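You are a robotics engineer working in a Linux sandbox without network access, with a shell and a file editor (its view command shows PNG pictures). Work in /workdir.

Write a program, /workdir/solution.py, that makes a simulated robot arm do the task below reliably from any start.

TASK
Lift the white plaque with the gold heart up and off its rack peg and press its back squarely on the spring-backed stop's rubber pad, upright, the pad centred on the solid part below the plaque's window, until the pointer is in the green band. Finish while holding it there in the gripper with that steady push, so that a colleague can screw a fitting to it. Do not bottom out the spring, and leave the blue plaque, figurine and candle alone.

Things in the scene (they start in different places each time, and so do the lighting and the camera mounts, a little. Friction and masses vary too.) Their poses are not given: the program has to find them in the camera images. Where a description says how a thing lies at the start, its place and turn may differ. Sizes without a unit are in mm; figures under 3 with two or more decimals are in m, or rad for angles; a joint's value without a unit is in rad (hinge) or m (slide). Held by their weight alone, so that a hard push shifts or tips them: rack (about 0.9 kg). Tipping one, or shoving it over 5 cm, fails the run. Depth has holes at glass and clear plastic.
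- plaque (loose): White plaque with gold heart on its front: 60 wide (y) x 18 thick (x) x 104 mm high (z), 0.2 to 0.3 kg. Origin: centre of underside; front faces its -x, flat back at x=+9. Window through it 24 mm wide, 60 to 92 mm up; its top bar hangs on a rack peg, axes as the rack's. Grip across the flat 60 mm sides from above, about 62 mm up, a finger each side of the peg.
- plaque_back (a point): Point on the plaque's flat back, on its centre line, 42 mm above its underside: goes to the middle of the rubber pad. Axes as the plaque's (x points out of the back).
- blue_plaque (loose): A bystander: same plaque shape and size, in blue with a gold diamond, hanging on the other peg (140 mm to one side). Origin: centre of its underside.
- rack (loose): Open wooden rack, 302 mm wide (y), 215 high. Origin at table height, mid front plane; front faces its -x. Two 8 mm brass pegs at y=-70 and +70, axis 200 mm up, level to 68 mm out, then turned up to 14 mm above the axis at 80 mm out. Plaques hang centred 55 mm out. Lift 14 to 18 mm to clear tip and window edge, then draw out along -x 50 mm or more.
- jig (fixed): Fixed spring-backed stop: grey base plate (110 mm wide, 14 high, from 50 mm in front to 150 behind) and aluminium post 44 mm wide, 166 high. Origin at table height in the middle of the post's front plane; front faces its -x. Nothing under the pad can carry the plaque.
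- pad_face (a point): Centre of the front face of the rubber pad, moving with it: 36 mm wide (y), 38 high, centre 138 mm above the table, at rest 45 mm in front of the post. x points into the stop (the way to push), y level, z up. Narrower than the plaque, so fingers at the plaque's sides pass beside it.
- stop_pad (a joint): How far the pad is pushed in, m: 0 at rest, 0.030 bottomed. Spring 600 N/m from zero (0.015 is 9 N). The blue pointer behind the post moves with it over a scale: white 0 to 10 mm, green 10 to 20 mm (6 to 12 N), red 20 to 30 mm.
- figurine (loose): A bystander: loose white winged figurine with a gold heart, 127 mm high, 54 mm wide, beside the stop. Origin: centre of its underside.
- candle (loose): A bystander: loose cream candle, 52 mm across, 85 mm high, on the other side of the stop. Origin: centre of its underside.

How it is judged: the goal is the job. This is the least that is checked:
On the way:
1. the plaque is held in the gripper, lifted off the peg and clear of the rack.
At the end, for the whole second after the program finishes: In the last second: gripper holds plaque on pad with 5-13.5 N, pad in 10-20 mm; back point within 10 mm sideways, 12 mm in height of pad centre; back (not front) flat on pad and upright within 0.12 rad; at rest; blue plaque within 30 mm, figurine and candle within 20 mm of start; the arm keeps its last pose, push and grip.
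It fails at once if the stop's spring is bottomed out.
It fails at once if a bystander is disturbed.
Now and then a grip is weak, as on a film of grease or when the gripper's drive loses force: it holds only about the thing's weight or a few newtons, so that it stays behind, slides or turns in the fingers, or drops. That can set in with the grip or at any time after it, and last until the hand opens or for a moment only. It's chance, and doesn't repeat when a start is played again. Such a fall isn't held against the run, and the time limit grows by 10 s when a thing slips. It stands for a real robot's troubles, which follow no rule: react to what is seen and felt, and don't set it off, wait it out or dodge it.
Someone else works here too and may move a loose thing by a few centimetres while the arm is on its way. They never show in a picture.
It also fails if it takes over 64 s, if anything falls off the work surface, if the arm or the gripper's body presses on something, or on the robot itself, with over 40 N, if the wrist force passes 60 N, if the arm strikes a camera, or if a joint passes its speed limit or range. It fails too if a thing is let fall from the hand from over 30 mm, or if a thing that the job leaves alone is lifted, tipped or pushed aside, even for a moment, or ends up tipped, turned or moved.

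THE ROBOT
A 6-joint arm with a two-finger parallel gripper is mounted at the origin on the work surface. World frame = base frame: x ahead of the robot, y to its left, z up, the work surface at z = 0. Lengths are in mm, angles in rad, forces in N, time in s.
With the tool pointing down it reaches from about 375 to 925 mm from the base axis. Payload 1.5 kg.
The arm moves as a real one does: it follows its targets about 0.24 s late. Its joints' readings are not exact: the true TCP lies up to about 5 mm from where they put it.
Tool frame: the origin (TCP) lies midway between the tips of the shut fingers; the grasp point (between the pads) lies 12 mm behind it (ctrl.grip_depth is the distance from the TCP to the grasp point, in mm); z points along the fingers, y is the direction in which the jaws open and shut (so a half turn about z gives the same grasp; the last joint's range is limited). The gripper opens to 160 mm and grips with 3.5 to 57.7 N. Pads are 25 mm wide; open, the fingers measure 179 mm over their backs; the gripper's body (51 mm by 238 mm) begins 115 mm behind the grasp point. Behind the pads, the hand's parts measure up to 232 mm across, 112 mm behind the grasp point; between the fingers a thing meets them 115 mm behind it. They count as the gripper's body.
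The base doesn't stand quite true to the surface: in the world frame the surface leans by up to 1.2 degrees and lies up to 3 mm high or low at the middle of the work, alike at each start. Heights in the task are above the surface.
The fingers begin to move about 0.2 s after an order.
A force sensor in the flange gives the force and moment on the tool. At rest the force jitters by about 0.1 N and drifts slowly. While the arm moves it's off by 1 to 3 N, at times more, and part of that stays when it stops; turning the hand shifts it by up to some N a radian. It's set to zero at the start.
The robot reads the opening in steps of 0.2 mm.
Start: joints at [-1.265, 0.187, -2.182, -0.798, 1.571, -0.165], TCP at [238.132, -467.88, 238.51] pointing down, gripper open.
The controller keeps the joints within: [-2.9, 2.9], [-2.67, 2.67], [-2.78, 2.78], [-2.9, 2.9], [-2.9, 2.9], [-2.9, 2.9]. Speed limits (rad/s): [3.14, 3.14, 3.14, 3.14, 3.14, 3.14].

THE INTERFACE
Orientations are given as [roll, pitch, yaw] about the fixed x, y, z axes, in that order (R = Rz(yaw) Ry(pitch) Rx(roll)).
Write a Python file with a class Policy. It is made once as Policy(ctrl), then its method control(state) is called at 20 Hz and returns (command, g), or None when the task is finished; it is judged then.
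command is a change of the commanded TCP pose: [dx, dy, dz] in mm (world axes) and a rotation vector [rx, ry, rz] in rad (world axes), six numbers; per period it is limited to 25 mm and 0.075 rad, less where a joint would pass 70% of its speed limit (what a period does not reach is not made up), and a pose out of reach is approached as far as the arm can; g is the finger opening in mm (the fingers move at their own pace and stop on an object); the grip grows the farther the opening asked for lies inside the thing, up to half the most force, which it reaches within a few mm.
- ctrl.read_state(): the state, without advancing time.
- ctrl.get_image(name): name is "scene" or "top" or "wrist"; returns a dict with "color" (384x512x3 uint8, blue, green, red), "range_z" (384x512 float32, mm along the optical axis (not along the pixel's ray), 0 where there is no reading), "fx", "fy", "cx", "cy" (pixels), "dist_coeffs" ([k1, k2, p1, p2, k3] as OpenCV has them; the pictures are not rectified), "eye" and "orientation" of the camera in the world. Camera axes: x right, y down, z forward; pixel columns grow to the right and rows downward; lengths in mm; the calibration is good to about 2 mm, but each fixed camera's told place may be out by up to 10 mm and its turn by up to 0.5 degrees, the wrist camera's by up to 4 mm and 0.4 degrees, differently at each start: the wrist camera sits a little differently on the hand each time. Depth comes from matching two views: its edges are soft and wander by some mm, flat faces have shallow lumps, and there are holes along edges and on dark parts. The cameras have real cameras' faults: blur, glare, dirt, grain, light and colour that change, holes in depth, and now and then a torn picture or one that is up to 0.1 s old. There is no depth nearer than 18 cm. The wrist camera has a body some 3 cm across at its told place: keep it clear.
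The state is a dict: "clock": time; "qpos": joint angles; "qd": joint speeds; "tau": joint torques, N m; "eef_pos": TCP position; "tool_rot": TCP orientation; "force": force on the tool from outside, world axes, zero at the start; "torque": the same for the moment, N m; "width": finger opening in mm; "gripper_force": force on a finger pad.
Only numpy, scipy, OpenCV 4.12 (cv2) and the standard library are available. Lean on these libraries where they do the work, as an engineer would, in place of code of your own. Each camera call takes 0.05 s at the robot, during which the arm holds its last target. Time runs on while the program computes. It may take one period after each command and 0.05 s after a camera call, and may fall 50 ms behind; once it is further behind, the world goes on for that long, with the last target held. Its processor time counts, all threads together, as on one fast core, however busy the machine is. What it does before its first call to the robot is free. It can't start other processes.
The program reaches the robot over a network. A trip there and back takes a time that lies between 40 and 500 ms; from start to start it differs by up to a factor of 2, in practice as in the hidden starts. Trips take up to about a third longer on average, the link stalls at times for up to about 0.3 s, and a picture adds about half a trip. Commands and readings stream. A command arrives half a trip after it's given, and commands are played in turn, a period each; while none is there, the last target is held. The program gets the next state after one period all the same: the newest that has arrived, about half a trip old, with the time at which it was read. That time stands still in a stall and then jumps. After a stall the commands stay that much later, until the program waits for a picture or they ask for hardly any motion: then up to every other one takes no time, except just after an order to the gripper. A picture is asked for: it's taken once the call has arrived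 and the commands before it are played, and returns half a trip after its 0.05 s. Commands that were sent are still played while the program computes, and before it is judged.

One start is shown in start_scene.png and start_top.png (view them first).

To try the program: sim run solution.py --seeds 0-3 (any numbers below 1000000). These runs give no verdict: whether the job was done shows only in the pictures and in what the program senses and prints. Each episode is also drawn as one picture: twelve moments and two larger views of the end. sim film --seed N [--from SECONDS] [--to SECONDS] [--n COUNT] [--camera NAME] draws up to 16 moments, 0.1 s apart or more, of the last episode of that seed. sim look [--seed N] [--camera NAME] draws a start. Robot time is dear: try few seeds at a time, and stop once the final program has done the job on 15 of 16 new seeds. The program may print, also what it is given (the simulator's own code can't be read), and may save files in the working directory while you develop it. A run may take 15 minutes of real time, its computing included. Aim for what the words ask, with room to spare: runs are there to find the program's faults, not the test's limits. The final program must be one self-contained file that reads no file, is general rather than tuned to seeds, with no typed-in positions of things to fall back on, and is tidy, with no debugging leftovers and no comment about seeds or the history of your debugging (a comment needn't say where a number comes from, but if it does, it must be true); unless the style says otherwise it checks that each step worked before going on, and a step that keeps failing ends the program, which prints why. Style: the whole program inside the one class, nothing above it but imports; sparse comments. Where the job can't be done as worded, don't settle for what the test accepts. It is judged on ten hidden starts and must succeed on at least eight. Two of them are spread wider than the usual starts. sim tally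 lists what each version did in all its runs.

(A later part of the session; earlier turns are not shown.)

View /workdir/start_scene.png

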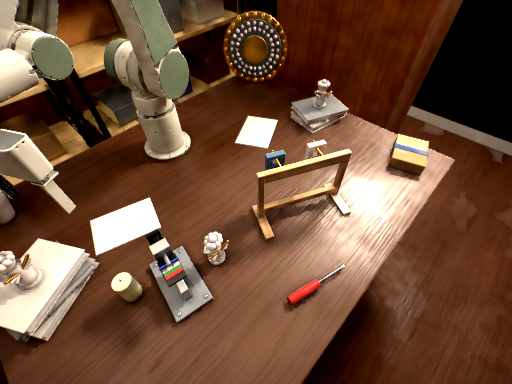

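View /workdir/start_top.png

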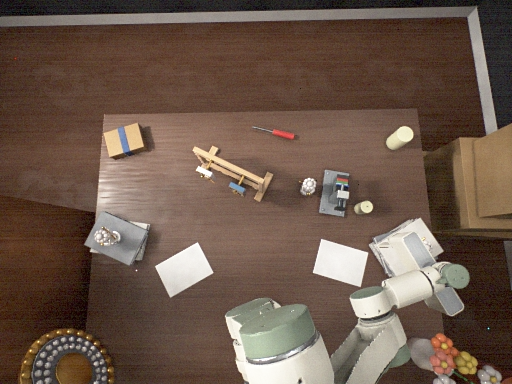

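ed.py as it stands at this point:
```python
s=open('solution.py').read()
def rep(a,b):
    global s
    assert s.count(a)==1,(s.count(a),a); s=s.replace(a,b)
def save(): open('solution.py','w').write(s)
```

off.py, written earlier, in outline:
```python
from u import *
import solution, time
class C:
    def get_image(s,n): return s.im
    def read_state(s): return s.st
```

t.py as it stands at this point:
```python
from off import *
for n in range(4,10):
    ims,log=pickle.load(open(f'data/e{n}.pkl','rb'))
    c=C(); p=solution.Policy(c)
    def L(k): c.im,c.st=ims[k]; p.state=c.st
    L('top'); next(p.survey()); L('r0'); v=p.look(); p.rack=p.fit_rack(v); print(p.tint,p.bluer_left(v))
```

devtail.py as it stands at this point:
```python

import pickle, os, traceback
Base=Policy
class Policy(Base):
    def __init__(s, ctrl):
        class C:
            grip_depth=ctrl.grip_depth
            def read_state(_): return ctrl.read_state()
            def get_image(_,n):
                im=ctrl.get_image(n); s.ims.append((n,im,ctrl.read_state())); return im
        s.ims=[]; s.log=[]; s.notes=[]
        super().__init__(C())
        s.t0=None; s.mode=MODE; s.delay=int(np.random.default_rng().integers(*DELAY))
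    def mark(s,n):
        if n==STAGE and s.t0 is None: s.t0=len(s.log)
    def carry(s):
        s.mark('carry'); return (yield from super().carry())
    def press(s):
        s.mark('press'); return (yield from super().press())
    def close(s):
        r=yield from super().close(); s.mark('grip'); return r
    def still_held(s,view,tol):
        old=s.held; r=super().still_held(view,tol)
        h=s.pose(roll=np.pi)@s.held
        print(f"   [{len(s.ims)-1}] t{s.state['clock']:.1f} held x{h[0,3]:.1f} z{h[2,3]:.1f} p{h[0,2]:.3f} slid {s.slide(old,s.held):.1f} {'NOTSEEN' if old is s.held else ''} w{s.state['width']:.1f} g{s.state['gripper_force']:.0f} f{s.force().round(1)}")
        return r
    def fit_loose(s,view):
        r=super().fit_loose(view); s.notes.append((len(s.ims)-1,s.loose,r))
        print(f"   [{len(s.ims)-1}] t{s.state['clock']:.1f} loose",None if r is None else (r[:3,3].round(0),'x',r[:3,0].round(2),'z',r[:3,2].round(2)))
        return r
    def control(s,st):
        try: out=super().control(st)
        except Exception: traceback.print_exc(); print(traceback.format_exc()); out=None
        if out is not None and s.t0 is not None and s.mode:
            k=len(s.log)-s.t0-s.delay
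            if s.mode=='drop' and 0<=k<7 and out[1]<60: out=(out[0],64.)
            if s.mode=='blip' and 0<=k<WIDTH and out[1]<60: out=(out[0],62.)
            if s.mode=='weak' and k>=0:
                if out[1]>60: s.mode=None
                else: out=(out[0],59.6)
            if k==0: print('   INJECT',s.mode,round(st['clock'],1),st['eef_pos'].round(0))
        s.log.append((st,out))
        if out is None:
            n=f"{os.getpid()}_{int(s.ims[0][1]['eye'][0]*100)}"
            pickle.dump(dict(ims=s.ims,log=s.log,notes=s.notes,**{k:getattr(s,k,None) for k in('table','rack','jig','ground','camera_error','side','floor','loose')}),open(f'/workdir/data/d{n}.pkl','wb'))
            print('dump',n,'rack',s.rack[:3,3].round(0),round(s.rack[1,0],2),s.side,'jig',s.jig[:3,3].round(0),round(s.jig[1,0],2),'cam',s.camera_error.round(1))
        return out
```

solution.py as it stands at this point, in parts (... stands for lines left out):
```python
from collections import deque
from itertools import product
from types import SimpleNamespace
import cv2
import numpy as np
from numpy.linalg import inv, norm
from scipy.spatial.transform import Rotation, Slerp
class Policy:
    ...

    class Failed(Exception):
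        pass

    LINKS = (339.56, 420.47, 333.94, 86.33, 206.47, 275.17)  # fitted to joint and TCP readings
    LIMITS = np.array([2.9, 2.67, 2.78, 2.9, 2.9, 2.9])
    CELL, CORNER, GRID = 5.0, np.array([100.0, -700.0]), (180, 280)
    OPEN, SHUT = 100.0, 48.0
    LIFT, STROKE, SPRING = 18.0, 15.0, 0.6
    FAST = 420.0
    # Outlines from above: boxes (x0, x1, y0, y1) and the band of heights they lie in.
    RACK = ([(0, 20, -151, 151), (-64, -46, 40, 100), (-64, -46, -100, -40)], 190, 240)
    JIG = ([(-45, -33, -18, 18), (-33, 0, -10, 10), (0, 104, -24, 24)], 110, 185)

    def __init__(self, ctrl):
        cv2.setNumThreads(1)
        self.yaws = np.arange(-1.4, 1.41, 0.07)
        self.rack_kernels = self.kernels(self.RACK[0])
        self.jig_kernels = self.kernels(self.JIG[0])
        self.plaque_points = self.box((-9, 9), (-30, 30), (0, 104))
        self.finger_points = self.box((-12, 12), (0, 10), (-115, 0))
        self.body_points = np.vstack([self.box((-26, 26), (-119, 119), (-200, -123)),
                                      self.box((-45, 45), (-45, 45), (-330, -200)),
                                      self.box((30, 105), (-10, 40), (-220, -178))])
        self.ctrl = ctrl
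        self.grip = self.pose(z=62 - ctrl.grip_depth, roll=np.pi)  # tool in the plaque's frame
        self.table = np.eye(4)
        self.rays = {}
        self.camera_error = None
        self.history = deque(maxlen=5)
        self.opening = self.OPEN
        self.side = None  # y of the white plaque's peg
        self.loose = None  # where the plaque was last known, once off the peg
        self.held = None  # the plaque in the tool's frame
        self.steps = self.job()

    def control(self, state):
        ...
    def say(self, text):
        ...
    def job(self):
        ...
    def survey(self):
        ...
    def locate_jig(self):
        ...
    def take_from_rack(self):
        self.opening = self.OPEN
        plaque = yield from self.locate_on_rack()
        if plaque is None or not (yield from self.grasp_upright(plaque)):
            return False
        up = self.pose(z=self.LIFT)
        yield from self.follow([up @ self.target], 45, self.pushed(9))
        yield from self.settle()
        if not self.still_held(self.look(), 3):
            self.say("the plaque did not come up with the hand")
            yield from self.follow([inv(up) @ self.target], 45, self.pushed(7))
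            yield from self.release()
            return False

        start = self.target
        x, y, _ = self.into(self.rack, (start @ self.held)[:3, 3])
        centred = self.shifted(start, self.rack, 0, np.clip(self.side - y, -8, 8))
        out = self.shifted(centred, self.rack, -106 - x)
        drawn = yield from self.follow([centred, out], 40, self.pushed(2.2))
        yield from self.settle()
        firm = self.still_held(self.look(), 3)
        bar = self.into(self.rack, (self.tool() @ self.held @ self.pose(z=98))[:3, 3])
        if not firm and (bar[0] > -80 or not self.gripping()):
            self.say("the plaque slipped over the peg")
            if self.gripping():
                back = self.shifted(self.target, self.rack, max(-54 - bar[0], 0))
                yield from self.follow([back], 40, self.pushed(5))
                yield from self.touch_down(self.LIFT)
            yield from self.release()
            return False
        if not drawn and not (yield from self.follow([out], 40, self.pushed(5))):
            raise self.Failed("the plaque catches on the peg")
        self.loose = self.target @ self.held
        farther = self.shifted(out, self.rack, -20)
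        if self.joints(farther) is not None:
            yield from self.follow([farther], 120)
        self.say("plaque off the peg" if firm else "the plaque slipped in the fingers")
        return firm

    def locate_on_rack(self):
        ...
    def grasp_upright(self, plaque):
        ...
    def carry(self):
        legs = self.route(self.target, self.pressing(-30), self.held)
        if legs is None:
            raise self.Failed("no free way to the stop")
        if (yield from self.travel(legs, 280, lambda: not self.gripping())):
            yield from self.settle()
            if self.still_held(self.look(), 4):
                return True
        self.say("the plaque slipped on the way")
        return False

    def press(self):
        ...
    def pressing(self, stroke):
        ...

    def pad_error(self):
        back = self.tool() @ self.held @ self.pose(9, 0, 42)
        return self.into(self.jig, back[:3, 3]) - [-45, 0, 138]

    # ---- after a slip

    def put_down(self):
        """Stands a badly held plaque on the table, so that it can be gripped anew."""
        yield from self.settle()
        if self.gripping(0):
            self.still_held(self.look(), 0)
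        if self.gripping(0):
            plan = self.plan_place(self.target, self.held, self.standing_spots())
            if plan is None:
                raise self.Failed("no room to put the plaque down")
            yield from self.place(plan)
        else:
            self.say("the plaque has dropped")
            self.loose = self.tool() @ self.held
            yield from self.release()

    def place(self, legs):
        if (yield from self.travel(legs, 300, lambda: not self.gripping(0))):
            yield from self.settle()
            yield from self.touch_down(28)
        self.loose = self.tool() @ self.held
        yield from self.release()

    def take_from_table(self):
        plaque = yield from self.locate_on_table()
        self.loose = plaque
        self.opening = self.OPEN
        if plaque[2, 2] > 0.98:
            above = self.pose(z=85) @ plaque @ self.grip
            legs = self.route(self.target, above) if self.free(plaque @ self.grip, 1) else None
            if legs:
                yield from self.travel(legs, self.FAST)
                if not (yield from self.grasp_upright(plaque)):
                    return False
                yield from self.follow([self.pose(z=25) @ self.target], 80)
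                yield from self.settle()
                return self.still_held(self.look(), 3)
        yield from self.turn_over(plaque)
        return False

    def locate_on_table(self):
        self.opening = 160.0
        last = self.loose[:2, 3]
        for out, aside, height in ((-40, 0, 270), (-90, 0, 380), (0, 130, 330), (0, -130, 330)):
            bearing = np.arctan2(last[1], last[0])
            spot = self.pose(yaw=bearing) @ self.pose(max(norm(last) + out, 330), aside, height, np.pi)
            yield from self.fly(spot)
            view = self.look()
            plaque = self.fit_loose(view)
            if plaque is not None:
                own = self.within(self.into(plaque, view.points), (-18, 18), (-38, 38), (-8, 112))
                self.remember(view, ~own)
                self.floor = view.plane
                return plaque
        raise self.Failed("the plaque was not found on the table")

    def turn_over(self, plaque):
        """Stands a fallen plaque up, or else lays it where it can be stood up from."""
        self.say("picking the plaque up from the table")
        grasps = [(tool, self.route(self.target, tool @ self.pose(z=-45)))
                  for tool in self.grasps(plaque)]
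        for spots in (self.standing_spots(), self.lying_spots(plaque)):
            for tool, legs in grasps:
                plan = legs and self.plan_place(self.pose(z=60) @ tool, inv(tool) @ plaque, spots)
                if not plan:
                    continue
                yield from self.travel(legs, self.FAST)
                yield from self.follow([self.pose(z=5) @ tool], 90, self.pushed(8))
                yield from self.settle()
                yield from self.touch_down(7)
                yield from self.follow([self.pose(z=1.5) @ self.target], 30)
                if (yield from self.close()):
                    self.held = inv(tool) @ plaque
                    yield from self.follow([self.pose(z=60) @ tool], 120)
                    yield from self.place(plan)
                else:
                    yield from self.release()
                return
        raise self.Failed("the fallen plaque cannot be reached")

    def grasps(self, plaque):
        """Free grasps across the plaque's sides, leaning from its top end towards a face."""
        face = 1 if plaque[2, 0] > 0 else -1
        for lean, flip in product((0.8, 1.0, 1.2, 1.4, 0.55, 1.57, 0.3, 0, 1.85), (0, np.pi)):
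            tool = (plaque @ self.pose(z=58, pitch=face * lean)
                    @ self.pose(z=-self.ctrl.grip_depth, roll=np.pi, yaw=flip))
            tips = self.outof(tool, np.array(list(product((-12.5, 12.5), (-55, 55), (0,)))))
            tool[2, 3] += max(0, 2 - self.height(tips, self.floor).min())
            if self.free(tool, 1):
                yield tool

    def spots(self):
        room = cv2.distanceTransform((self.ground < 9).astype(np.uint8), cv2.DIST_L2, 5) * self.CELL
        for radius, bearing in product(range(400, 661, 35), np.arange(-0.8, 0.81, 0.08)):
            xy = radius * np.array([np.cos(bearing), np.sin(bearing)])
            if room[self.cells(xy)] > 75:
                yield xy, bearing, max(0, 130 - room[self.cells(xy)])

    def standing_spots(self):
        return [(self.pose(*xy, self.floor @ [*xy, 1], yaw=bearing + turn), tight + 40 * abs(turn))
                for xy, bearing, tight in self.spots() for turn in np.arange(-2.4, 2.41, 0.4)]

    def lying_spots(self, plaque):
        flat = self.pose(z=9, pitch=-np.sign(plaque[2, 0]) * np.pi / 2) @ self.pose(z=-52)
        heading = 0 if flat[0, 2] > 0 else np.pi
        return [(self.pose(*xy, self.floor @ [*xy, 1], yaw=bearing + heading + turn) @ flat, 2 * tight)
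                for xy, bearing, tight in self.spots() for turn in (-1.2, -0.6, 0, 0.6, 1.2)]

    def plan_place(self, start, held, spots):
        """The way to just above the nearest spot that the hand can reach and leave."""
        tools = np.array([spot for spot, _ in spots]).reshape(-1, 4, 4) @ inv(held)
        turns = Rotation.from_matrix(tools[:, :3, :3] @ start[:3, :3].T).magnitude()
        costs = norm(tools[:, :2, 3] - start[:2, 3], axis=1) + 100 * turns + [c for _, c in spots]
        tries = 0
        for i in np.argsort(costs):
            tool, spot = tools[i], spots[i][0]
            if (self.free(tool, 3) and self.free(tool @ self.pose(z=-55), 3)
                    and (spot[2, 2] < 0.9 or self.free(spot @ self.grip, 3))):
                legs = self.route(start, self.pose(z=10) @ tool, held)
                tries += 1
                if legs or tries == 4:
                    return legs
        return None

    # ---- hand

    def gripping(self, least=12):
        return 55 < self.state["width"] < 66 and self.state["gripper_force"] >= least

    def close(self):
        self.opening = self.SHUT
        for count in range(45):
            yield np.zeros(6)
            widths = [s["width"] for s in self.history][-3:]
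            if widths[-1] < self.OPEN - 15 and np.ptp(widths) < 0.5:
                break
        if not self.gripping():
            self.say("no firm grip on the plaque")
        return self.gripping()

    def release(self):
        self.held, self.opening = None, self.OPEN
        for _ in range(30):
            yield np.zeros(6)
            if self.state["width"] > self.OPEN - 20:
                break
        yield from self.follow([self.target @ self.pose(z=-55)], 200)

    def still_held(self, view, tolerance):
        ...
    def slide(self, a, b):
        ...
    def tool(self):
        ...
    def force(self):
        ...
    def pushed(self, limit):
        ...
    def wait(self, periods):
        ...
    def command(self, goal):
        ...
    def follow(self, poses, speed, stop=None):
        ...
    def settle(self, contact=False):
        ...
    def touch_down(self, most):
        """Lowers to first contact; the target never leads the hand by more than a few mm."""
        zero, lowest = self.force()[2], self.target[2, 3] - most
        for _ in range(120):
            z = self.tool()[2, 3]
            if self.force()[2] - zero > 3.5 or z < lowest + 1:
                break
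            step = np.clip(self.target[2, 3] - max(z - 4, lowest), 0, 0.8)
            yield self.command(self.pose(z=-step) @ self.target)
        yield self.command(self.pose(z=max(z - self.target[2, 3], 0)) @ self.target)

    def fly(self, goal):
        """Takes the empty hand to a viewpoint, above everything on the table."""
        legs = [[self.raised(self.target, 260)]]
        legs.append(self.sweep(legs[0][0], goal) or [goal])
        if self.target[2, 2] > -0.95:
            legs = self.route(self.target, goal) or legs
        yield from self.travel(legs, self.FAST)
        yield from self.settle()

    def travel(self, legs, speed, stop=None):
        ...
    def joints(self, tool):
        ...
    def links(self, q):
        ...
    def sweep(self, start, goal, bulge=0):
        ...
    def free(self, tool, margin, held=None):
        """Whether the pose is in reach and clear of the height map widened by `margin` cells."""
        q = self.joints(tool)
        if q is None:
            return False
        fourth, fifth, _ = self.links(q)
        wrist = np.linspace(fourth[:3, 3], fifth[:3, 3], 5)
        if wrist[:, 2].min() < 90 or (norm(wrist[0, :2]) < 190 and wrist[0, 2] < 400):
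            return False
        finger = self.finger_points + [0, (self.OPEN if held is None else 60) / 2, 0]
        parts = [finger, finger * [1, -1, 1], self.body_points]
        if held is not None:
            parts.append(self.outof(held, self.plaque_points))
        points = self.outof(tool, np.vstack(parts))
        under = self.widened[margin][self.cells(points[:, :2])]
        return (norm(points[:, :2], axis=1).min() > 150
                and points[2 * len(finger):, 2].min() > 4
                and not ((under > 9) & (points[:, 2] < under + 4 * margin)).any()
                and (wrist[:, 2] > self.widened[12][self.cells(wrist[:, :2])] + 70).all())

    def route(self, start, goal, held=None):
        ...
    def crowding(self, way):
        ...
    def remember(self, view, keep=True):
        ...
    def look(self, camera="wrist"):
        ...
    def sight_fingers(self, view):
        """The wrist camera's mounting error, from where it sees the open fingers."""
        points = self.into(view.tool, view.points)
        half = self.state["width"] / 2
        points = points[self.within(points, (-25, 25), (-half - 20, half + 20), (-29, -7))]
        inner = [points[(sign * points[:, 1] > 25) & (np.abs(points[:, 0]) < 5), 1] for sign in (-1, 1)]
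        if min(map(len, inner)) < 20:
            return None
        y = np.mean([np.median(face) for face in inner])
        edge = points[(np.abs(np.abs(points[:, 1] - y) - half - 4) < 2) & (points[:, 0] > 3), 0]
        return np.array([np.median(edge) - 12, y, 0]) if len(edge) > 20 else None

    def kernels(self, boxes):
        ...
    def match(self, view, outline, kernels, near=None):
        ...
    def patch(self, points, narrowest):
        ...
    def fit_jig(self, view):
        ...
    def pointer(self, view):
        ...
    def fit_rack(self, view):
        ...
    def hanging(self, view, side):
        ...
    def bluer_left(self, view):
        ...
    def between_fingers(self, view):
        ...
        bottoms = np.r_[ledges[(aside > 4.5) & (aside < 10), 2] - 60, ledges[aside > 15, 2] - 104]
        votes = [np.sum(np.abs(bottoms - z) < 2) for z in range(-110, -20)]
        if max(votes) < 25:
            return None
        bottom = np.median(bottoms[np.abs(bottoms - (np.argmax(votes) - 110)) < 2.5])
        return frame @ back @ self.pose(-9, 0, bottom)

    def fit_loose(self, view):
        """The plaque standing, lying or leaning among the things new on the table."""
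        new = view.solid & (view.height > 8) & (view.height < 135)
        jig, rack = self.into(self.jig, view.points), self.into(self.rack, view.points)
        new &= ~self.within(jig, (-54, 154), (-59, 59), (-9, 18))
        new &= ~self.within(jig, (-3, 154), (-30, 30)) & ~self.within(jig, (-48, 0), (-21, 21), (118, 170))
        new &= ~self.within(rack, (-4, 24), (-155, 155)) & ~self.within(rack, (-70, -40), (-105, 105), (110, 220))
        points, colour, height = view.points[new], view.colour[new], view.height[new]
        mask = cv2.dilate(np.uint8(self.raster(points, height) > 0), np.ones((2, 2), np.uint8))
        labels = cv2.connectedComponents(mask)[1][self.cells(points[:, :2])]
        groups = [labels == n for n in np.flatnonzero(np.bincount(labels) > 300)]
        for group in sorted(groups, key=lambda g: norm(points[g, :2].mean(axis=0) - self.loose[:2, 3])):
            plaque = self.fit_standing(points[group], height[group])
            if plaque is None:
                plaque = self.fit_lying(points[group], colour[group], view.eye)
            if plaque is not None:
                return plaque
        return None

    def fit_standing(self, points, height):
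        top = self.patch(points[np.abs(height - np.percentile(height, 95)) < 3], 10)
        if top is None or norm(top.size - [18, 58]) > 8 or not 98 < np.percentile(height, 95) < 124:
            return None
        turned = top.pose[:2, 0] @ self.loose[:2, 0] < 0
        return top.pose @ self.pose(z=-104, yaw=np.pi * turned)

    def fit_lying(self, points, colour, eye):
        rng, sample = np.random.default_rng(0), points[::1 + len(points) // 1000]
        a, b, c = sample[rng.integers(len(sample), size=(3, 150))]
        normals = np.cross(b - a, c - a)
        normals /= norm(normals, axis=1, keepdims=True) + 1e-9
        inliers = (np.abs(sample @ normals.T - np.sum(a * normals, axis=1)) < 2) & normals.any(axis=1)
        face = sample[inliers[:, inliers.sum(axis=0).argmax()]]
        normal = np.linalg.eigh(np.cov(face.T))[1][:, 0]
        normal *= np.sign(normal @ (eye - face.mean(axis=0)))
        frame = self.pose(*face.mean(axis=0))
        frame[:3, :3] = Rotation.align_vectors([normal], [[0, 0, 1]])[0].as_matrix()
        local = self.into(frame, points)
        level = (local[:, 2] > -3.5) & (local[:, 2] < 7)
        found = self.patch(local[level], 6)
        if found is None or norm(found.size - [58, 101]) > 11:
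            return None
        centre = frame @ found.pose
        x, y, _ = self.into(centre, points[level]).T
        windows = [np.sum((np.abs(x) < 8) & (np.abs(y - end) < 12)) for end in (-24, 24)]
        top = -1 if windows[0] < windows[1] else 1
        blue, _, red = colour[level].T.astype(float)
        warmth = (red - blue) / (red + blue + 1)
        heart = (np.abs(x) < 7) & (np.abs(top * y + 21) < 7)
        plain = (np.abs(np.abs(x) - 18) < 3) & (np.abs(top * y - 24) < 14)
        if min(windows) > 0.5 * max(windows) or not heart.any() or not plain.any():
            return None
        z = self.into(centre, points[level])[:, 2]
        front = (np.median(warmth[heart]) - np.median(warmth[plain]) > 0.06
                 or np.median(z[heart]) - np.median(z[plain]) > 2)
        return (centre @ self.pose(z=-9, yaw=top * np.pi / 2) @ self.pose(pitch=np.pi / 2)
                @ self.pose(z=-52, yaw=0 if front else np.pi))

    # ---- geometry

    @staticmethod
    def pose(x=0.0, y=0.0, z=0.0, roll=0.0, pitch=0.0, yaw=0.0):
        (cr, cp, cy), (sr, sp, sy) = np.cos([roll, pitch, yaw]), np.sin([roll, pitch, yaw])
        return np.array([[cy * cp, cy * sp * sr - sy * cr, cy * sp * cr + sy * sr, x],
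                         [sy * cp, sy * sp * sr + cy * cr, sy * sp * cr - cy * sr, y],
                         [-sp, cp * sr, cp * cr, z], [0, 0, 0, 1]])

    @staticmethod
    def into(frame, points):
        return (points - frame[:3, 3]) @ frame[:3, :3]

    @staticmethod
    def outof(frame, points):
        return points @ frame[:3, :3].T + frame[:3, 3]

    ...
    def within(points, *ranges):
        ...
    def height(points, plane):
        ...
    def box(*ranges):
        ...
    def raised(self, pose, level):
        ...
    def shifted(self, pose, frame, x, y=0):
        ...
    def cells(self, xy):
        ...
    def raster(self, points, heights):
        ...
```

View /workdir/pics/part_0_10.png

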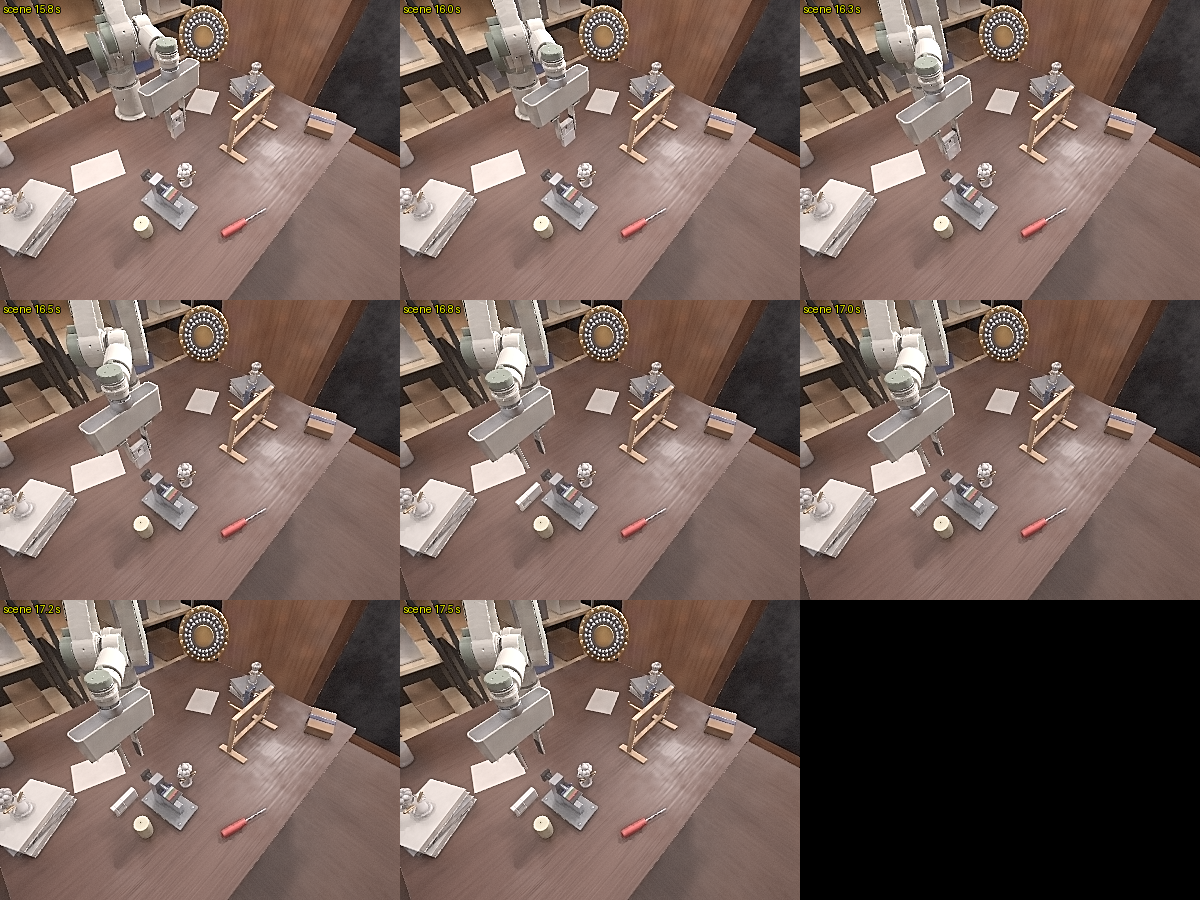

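```bash
cd /workdir; python3 - <<'E'
import ed
from ed import rep
def between(a,b,new):
    i=ed.s.index(a); j=ed.s.index(b,i); ed.s=ed.s[:i]+new+ed.s[j:]
rep('''    OPEN, SHUT = 100.0, 48.0
''','''    PLAY, SQUEEZE = 40.0, 12.0  # finger opening above and below the width to be gripped
''')
rep('''        self.opening = self.OPEN
        self.side = None''','''        self.span = 60.0
        self.opening = self.span + self.PLAY
        self.side = None''')
rep('''        self.held = None  # the plaque in the tool's frame
''','''        self.placed = False  # whether it was put there, rather than dropped
        self.held = None  # the plaque in the tool's frame
''')
rep('''        self.opening = self.OPEN
        plaque = yield from self.locate_on_rack()''','''        plaque = yield from self.locate_on_rack()''')
rep("self.travel(legs, 280, lambda","self.travel(legs, 180, lambda")
between("    def put_down(self)","    def plan_place(",'''    def put_down(self):
        """Stands a badly held plaque on the table, so that it can be gripped anew."""
        yield from self.settle()
        if self.gripping(0):
            self.still_held(self.look(), 0)
        if self.gripping(0):
            plan = self.plan_place(self.target, self.held, self.standing_spots())
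            if plan is None:
                raise self.Failed("no room to put the plaque down")
            yield from self.place(plan)
        else:
            self.say("the plaque has dropped")
            self.loose, self.placed, self.held = self.tool() @ self.held, False, None

    def place(self, legs):
        if (yield from self.travel(legs, 250, lambda: not self.gripping(0))):
            yield from self.settle()
            yield from self.touch_down(30)
        self.loose, self.placed = self.tool() @ self.held, self.gripping(0)
        yield from self.release()

    def take_from_table(self):
        plaque = self.loose = yield from self.locate_on_table()
        self.span = 60.0 if abs(plaque[2, 1]) < 0.7 else 18.0
        self.opening = self.span + self.PLAY
        if plaque[2, 2] > 0.98 and self.free(plaque @ self.grip, 1):
            legs = self.route(self.target, self.pose(z=85) @ plaque @ self.grip)
            if legs:
                yield from self.travel(legs, self.FAST)
                if not (yield from self.grasp_upright(plaque)):
                    self.placed = False
                    return False
                yield from self.follow([self.pose(z=25) @ self.target], 80)
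                yield from self.settle()
                return self.still_held(self.look(), 3)
        yield from self.turn_over(plaque)
        return False

    def locate_on_table(self):
        self.opening = 160.0
        last = self.loose[:2, 3]
        above = self.pose(yaw=np.arctan2(last[1], last[0]))
        viewpoints = [above @ self.pose(max(norm(last) + out, 330), aside, height, np.pi)
                      for out, aside, height in ((-10, 0, 270), (0, 0, 400), (-80, 150, 330), (-80, -150, 330))]
        for _ in range(6):
            if not viewpoints:
                break
            yield from self.fly(viewpoints.pop(0))
            view = self.look()
            block = self.fit_loose(view)
            if block is None:
                continue
            own = self.within(self.into(block, view.points), (-18, 18), (-38, 38), (-8, 112))
            self.remember(view, ~own)
            if self.placed and block[2, 2] > 0.98 and block[:3, 0] @ self.loose[:3, 0] > 0.9:
                return block
            plaque = self.read_face(view, block)
            if plaque is not None:
                return plaque
            viewpoints = self.oblique(block, view.eye) + viewpoints
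        raise self.Failed("the plaque was not found on the table")

    def oblique(self, block, eye):
        """A viewpoint from which a large face of a plaque on end or on edge can be seen."""
        centre = self.outof(block, np.array([0, 0, 52.0]))
        nearer = np.sign(block[:2, 0] @ (eye - centre)[:2]) or 1
        for distance, sign in product((230, 320), (nearer, -nearer)):
            tilt = Rotation.from_rotvec(0.6 * sign * np.cross([0, 0, 1], block[:3, 0])).as_matrix()
            tool = self.pose(*centre, roll=np.pi, yaw=np.arctan2(centre[1], centre[0]))
            tool[:3, :3] = tilt @ tool[:3, :3]
            tool = tool @ self.pose(z=-distance)
            if norm((tool - self.target)[:3, 3]) > 30 and self.free(tool, 4) and self.route(self.target, tool):
                return [tool]
        return []

    def turn_over(self, plaque):
        """Stands a fallen plaque up, or else lays it where it can be stood up from."""
        self.say("picking the plaque up from the table")
        grasps = list(self.grasps(plaque))
        for spots in (self.standing_spots, self.lying_spots):
            spots = spots()
            for tool, low in grasps:
                held = inv(tool) @ plaque
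                plan = self.plan_place(self.pose(z=60) @ tool, held, spots)
                legs = plan and self.route(self.target, tool @ self.pose(z=-60))
                if not legs:
                    continue
                yield from self.travel(legs, self.FAST)
                yield from self.follow([self.pose(z=4 * low) @ tool], 100, self.pushed(8))
                yield from self.settle()
                if low:
                    yield from self.touch_down(6)
                    yield from self.follow([self.pose(z=1.5) @ self.target], 30)
                if (yield from self.close()):
                    self.held = inv(self.target) @ plaque
                    yield from self.follow([self.pose(z=60) @ tool], 150)
                    yield from self.place(plan)
                else:
                    yield from self.release()
                return
        raise self.Failed("the fallen plaque cannot be reached")

    def grasps(self, plaque):
        """Free grasps that lean away from the plaque's top end, and whether they reach the table."""
        middle = plaque @ self.pose(z=58, yaw=0 if self.span == 60 else np.pi / 2)
        upper = 1 if middle[2, 0] > 0 else -1
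        tips = np.array(list(product((-12.5, 12.5), (-self.opening / 2, self.opening / 2), (0,))))
        for lean, flip in product((0.8, 1.0, 1.2, 0.55, 1.4, 1.6, 0.3, 0, 1.9, 2.3, -2.3), (0, np.pi)):
            tool = (middle @ self.pose(pitch=upper * lean)
                    @ self.pose(z=-self.ctrl.grip_depth, roll=np.pi, yaw=flip))
            gap = self.height(self.outof(tool, tips), self.floor).min()
            tool[2, 3] += max(0, 2 - gap)
            if self.free(tool, 1) and self.free(tool @ self.pose(z=-30), 1):
                yield tool, gap < 6

    def spots(self):
        """Clear places on the table: frames facing away from the robot, and how cramped they are."""
        room = cv2.distanceTransform(np.uint8(self.ground < 9), cv2.DIST_L2, 5) * self.CELL
        for radius, bearing in product(range(400, 661, 40), np.arange(-0.8, 0.81, 0.1)):
            xy = radius * np.array([np.cos(bearing), np.sin(bearing)])
            if room[self.cells(xy)] > 70:
                yield self.pose(*xy, self.floor @ [*xy, 1], yaw=bearing), max(0, 130 - room[self.cells(xy)])

    def standing_spots(self):
        return [(spot @ self.pose(yaw=turn), cramped + 40 * abs(turn))
                for spot, cramped in self.spots() for turn in np.arange(-2.5, 2.51, 0.5)]

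    def lying_spots(self):
        """The plaque on a face or a long edge, its top end pointing away from the robot."""
        rests = [self.pose(z=30 if n % 2 else 9, yaw=turn) @ self.pose(pitch=np.pi / 2)
                 @ self.pose(z=-52, yaw=n * np.pi / 2) for n in range(4) for turn in (-1, 0, 1)]
        return [(spot @ rest, 3 * cramped) for spot, cramped in self.spots() for rest in rests]

''')
rep('''        for i in np.argsort(costs):
            tool, spot = tools[i], spots[i][0]
''','''        for i in [i for i in np.argsort(costs) if tools[i, 2, 2] < -0.1]:
            tool, spot = tools[i], spots[i][0]
''')
rep("self.pose(z=10) @ tool, held)","self.pose(z=8) @ tool, held)")
rep('''        return 55 < self.state["width"] < 66 and''','''        return -4 < self.state["width"] - self.span < 7 and''')
rep("self.opening = self.SHUT\n        for count in","self.opening = self.span - self.SQUEEZE\n        for _ in")
rep("widths[-1] < self.OPEN - 15","widths[-1] < self.span + 25")
rep("None, self.OPEN\n","None, self.span + self.PLAY\n")
rep('> self.OPEN - 20','> self.span + 20')
rep("zero > 3.5 or","zero > 2 or")
rep("max(z - 4, lowest), 0, 0.8)","max(z - 3, lowest), 0, 0.6)")
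rep("for _ in range(120):\n            z","for _ in range(160):\n            z")
rep('''        legs = [[self.raised(self.target, 260)]]
        legs.append(self.sweep(legs[0][0], goal) or [goal])
        if self.target[2, 2] > -0.95:
''','''        legs = [[self.raised(self.target, 260)]]
        legs.append(self.sweep(legs[0][0], goal) or [goal])
        if max(self.target[2, 2], goal[2, 2]) > -0.95:
''')
rep('''        finger = self.finger_points + [0, (self.OPEN if held is None else 60) / 2, 0]
''','''        gap = max(self.opening, self.span + self.PLAY) if held is None else self.span
        finger = self.finger_points + [0, gap / 2, 0]
''')
rep('''                and points[2 * len(finger):, 2].min() > 4
''','''                and points[:, 2].min() > -15 and points[2 * len(finger):, 2].min() > 0
''')
rep('''        points = points[self.within(points, (-25, 25), (-half - 20, half + 20), (-29, -7))]
        inner = [points[(sign * points[:, 1] > 25) & (np.abs(points[:, 0]) < 5), 1] for sign in (-1, 1)]
        if min(map(len, inner)) < 20:
            return None
        y = np.mean([np.median(face) for face in inner])
        edge = points[(np.abs(np.abs(points[:, 1] - y) - half - 4) < 2) & (points[:, 0] > 3), 0]
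        return np.array([np.median(edge) - 12, y, 0]) if len(edge) > 20 else None
''','''        points = points[self.within(points, (-25, 25), (-half - 20, half + 20), (-29, 20))]
        inner = [points[(sign * points[:, 1] > 25) & self.within(points, (-5, 5), (-99, 99), (-29, -7)), 1]
                 for sign in (-1, 1)]
        if min(map(len, inner)) < 20:
            return None
        y = np.mean([np.median(face) for face in inner])
        edge = points[np.abs(np.abs(points[:, 1] - y) - half - 3.5) < 2.5]
        front = edge[(edge[:, 0] > 3) & (edge[:, 2] < -7), 0]
        if len(front) < 20:
            return None
        x, eye = np.median(front), self.into(view.tool, view.eye)
        slope = np.percentile((edge[:, 0] - eye[0]) / (edge[:, 2] - eye[2]), 98)
        z = eye[2] + (x - eye[0]) / slope  # where the sight line over the tips meets their front
        return np.clip([x - 12, y, z + 5], -5, 5)
''')
between("    def fit_loose(","    # ---- geometry",'''    def fit_loose(self, view):
        """A block of the plaque's size on the table; which face and end is which is left open."""
        new = view.solid & (view.height > 8) & (view.height < 135)
        jig, rack = self.into(self.jig, view.points), self.into(self.rack, view.points)
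        new &= ~self.within(jig, (-54, 154), (-59, 59), (-9, 18))
        new &= ~self.within(jig, (-3, 154), (-30, 30)) & ~self.within(jig, (-48, 0), (-21, 21), (118, 170))
        new &= ~self.within(rack, (-4, 24), (-155, 155)) & ~self.within(rack, (-70, -40), (-105, 105), (110, 220))
        points, height = view.points[new], view.height[new]
        mask = cv2.dilate(np.uint8(self.raster(points, height) > 0), np.ones((2, 2), np.uint8))
        labels = cv2.connectedComponents(mask)[1][self.cells(points[:, :2])]
        groups = [labels == n for n in np.flatnonzero(np.bincount(labels) > 250)]
        for group in sorted(groups, key=lambda g: norm(points[g, :2].mean(axis=0) - self.loose[:2, 3])):
            block = self.fit_narrow_face(points[group], height[group])
            if block is None:
                block = self.fit_broad_face(points[group], view.eye)
            if block is not None:
                return block
        return None

    def fit_narrow_face(self, points, height):
        level = np.percentile(height, 95)
        top = self.patch(points[np.abs(height - level) < 4], 10)
        if top is None:
            return None
        frame = top.pose @ self.pose(yaw=np.pi * (top.pose[:2, 0] @ self.loose[:2, 0] < 0))
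        if norm(top.size - [18, 58]) < 8 and 98 < level < 124:
            return frame @ self.pose(z=-104)
        if norm(top.size - [18, 101]) < 9 and 54 < level < 80:
            return frame @ self.pose(z=-30, roll=np.pi / 2) @ self.pose(z=-52)
        return None

    def fit_broad_face(self, points, eye):
        rng, sample = np.random.default_rng(0), points[::1 + len(points) // 1000]
        a, b, c = sample[rng.integers(len(sample), size=(3, 150))]
        normals = np.cross(b - a, c - a)
        normals /= norm(normals, axis=1, keepdims=True) + 1e-9
        inliers = (np.abs(sample @ normals.T - np.sum(a * normals, axis=1)) < 2) & normals.any(axis=1)
        face = sample[inliers[:, inliers.sum(axis=0).argmax()]]
        normal = np.linalg.eigh(np.cov(face.T))[1][:, 0]
        normal *= np.sign(normal @ (eye - face.mean(axis=0)))
        frame = self.pose(*face.mean(axis=0))
        frame[:3, :3] = Rotation.align_vectors([normal], [[0, 0, 1]])[0].as_matrix()
        local = self.into(frame, points)
        found = self.patch(local[(local[:, 2] > -3.5) & (local[:, 2] < 7)], 6)
        if found is None or norm(found.size - [58, 101]) > 11:
            return None
        return frame @ found.pose @ self.pose(z=-9, pitch=np.pi / 2, yaw=np.pi / 2) @ self.pose(z=-52)

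    def read_face(self, view, block):
        """The plaque's pose: its window marks the top end and its raised gold heart the front."""
        centre = block @ self.pose(z=52)
        sight = self.into(centre, view.eye)
        if abs(sight[0]) < 0.3 * norm(sight):
            return None
        centre = centre @ self.pose(yaw=np.pi * (sight[0] < 0))
        points = self.into(centre, view.points)
        face = self.within(points, (5, 17), (-27, 27), (-48, 48))
        x, y, z = points[face].T
        counts = [np.sum((np.abs(y) < 8) & (np.abs(z - end) < 11)) for end in (-24, 24)]
        top = -1 if counts[0] < counts[1] else 1
        heart = (np.abs(y) < 7) & (np.abs(top * z + 21) < 7)
        plain = (np.abs(np.abs(y) - 18) < 3) & (np.abs(top * z - 24) < 14)
        if min(counts) > 0.5 * max(counts) or min(heart.sum(), plain.sum()) < 12:
            return None
        blue, _, red = view.colour[face].T.astype(float)
        gold, relief = (np.median(v[heart]) - np.median(v[plain]) for v in ((red - blue) / (red + blue + 1), x))
        front = gold / 0.1 + relief / 1.5 > 1
        return centre @ self.pose(roll=np.pi * (top < 0)) @ self.pose(z=-52, yaw=np.pi * front)

''')
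ed.save()
t=open('devtail.py').read()
t=t.replace("out=(out[0],64.)","out=(out[0],62.)").replace("    def control(s,st):","""    def read_face(s,view,b):
        r=super().read_face(view,b); print('      face',None if r is None else ('x',r[:3,0].round(2),'z',r[:3,2].round(2))); return r
    def control(s,st):""")
open('devtail.py','w').write(t)
E
cat > t.py <<'E'
from off import *
import sys,collections
def load(n):
    d=pickle.load(open(f'data/d{n}.pkl','rb')); c=C(); p=solution.Policy(c)
    for k in('table','rack','jig','ground','side','loose'): setattr(p,k,d[k])
    def L(k):
        n,c.im,c.st=d['ims'][k]; p.state=c.st; return p.look(n)
    L(1); return d,p,L
if __name__=='__main__':
  for n in '13716_33203 13719_29970 13718_31253'.split():
    d,p,L=load(n); print(p.camera_error)
    for k in range(7,11):
        v=L(k); b=p.fit_loose(v)
        if b is not None: f=p.read_face(v,b); print(n,k,b[:3,3],b[:3,2],None if f is None else (f[:3,0],f[:3,2]))
    # planner coverage
    p.remember(L(1)); rng=np.random.default_rng(0); cnt=collections.Counter(); ts=[]
    p.say=lambda t:None
    for i in range(60):
        a=p.rack@p.pose(-125,p.side); b=p.jig@p.pose(-90); t=rng.uniform(); xy=(a*t+b*(1-t))[:2,3]+rng.normal(0,30,2)
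        k=rng.integers(4); T=p.pose(*xy,p.floor@[*xy,1]+(30 if k%2 else 9),yaw=rng.uniform(-3.14,3.14))@p.pose(pitch=np.pi/2)@p.pose(z=-52,yaw=k*np.pi/2)
        if (p.widened[1][p.cells(p.outof(T,p.plaque_points)[:,:2])]>9).any(): continue
        p.span=18. if k%2 else 60.; p.opening=p.span+40; p.target=p.pose(*xy,270,np.pi,0,np.arctan2(xy[1],xy[0]))
        used=[]; ls=solution.Policy.lying_spots; p.lying_spots=lambda:(used.append(1),ls(p))[1]
        t0=time.process_time()
        try: next(p.turn_over(T)); r='two' if used else 'one'
        except p.Failed: r='fail'; print('  fail',xy,np.linalg.norm(xy).round(),k,T[:2,2],len(list(p.grasps(T))))
        ts.append(time.process_time()-t0); cnt[r,int(k%2)]+=1
    print(cnt,np.percentile(ts,[50,90,100]))
E
OMP_NUM_THREADS=1 OPENBLAS_NUM_THREADS=1 python3 t.py
```

```text
[-2.58 -3.91  3.43]
13716_33203 7 [ 464.91 -287.94   36.79] [ 0.19 -0.98  0.  ] None
13716_33203 8 [ 463.37 -287.26   36.71] [ 0.19 -0.98  0.  ] None
13716_33203 9 [ 465.35 -285.38   36.57] [ 0.18 -0.98  0.  ] None
13716_33203 10 [ 464.78 -287.81   37.1 ] [ 0.18 -0.98  0.  ] None
  fail [427.94 186.33] 467.0 1 [-0.98 -0.21] 0
  fail [440.93 191.85] 481.0 1 [-0.89 -0.45] 0
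  fail [450.03 -32.34] 451.0 2 [-0.6  0.8] 0
Counter({('one', 0): 9, ('one', 1): 9, ('two', 1): 6, ('two', 0): 4, ('fail', 1): 2, ('fail', 0): 1}) [0.11 0.18 0.21]
[-3.29  0.07  3.71]
13719_29970 7 [ 402.67 -213.81   28.88] [-0.22 -0.98  0.  ] None
13719_29970 8 [ 400.9  -214.95   28.85] [-0.22 -0.97  0.  ] None
13719_29970 9 [ 402.11 -212.65   29.82] [-0.22 -0.98  0.  ] None
13719_29970 10 [ 402.51 -214.86   27.97] [-0.21 -0.98  0.  ] None
  fail [454.02   3.07] 454.0 0 [-0.39  0.92] 0
  fail [465.69 110.36] 479.0 1 [-0.98 -0.21] 0
  fail [459.26 -37.52] 461.0 2 [-0.41  0.91] 0
  fail [ 466.3  -139.06] 487.0 3 [ 0.15 -0.99] 0
  fail [ 399.71 -195.74] 445.0 3 [-0.99  0.15] 0
  fail [453.18  33.78] 454.0 3 [0.15 0.99] 0
  fail [ 455.16 -153.19] 480.0 2 [-0.41 -0.91] 0
  fail [457.95  27.68] 459.0 3 [-0.39  0.92] 0
Counter({('two', 1): 7, ('one', 1): 7, ('fail', 1): 5, ('one', 0): 4, ('fail', 0): 3, ('two', 0): 1}) [0.1  0.19 0.22]
[ 1.69 -1.69 -3.27]
13718_31253 7 [448.65 -31.77  11.92] [-0.01  1.   -0.01] (array([0.  , 0.01, 1.  ]), array([-0.01,  1.  , -0.01]))
13718_31253 8 [429.4   -0.04   2.39] [0. 0. 1.] None
  fail [466.96  25.95] 468.0 2 [-0.41  0.91] 0
  fail [430.89 -72.36] 437.0 0 [-0.93 -0.37] 0
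  fail [ 382.06 -177.96] 421.0 2 [-0.02 -1.  ] 0
  fail [ 394.02 -324.9 ] 511.0 3 [-0.39  0.92] 0
Counter({('one', 1): 13, ('one', 0): 9, ('two', 1): 3, ('fail', 0): 3, ('two', 0): 2, ('fail', 1): 1}) [0.11 0.15 0.17]
```

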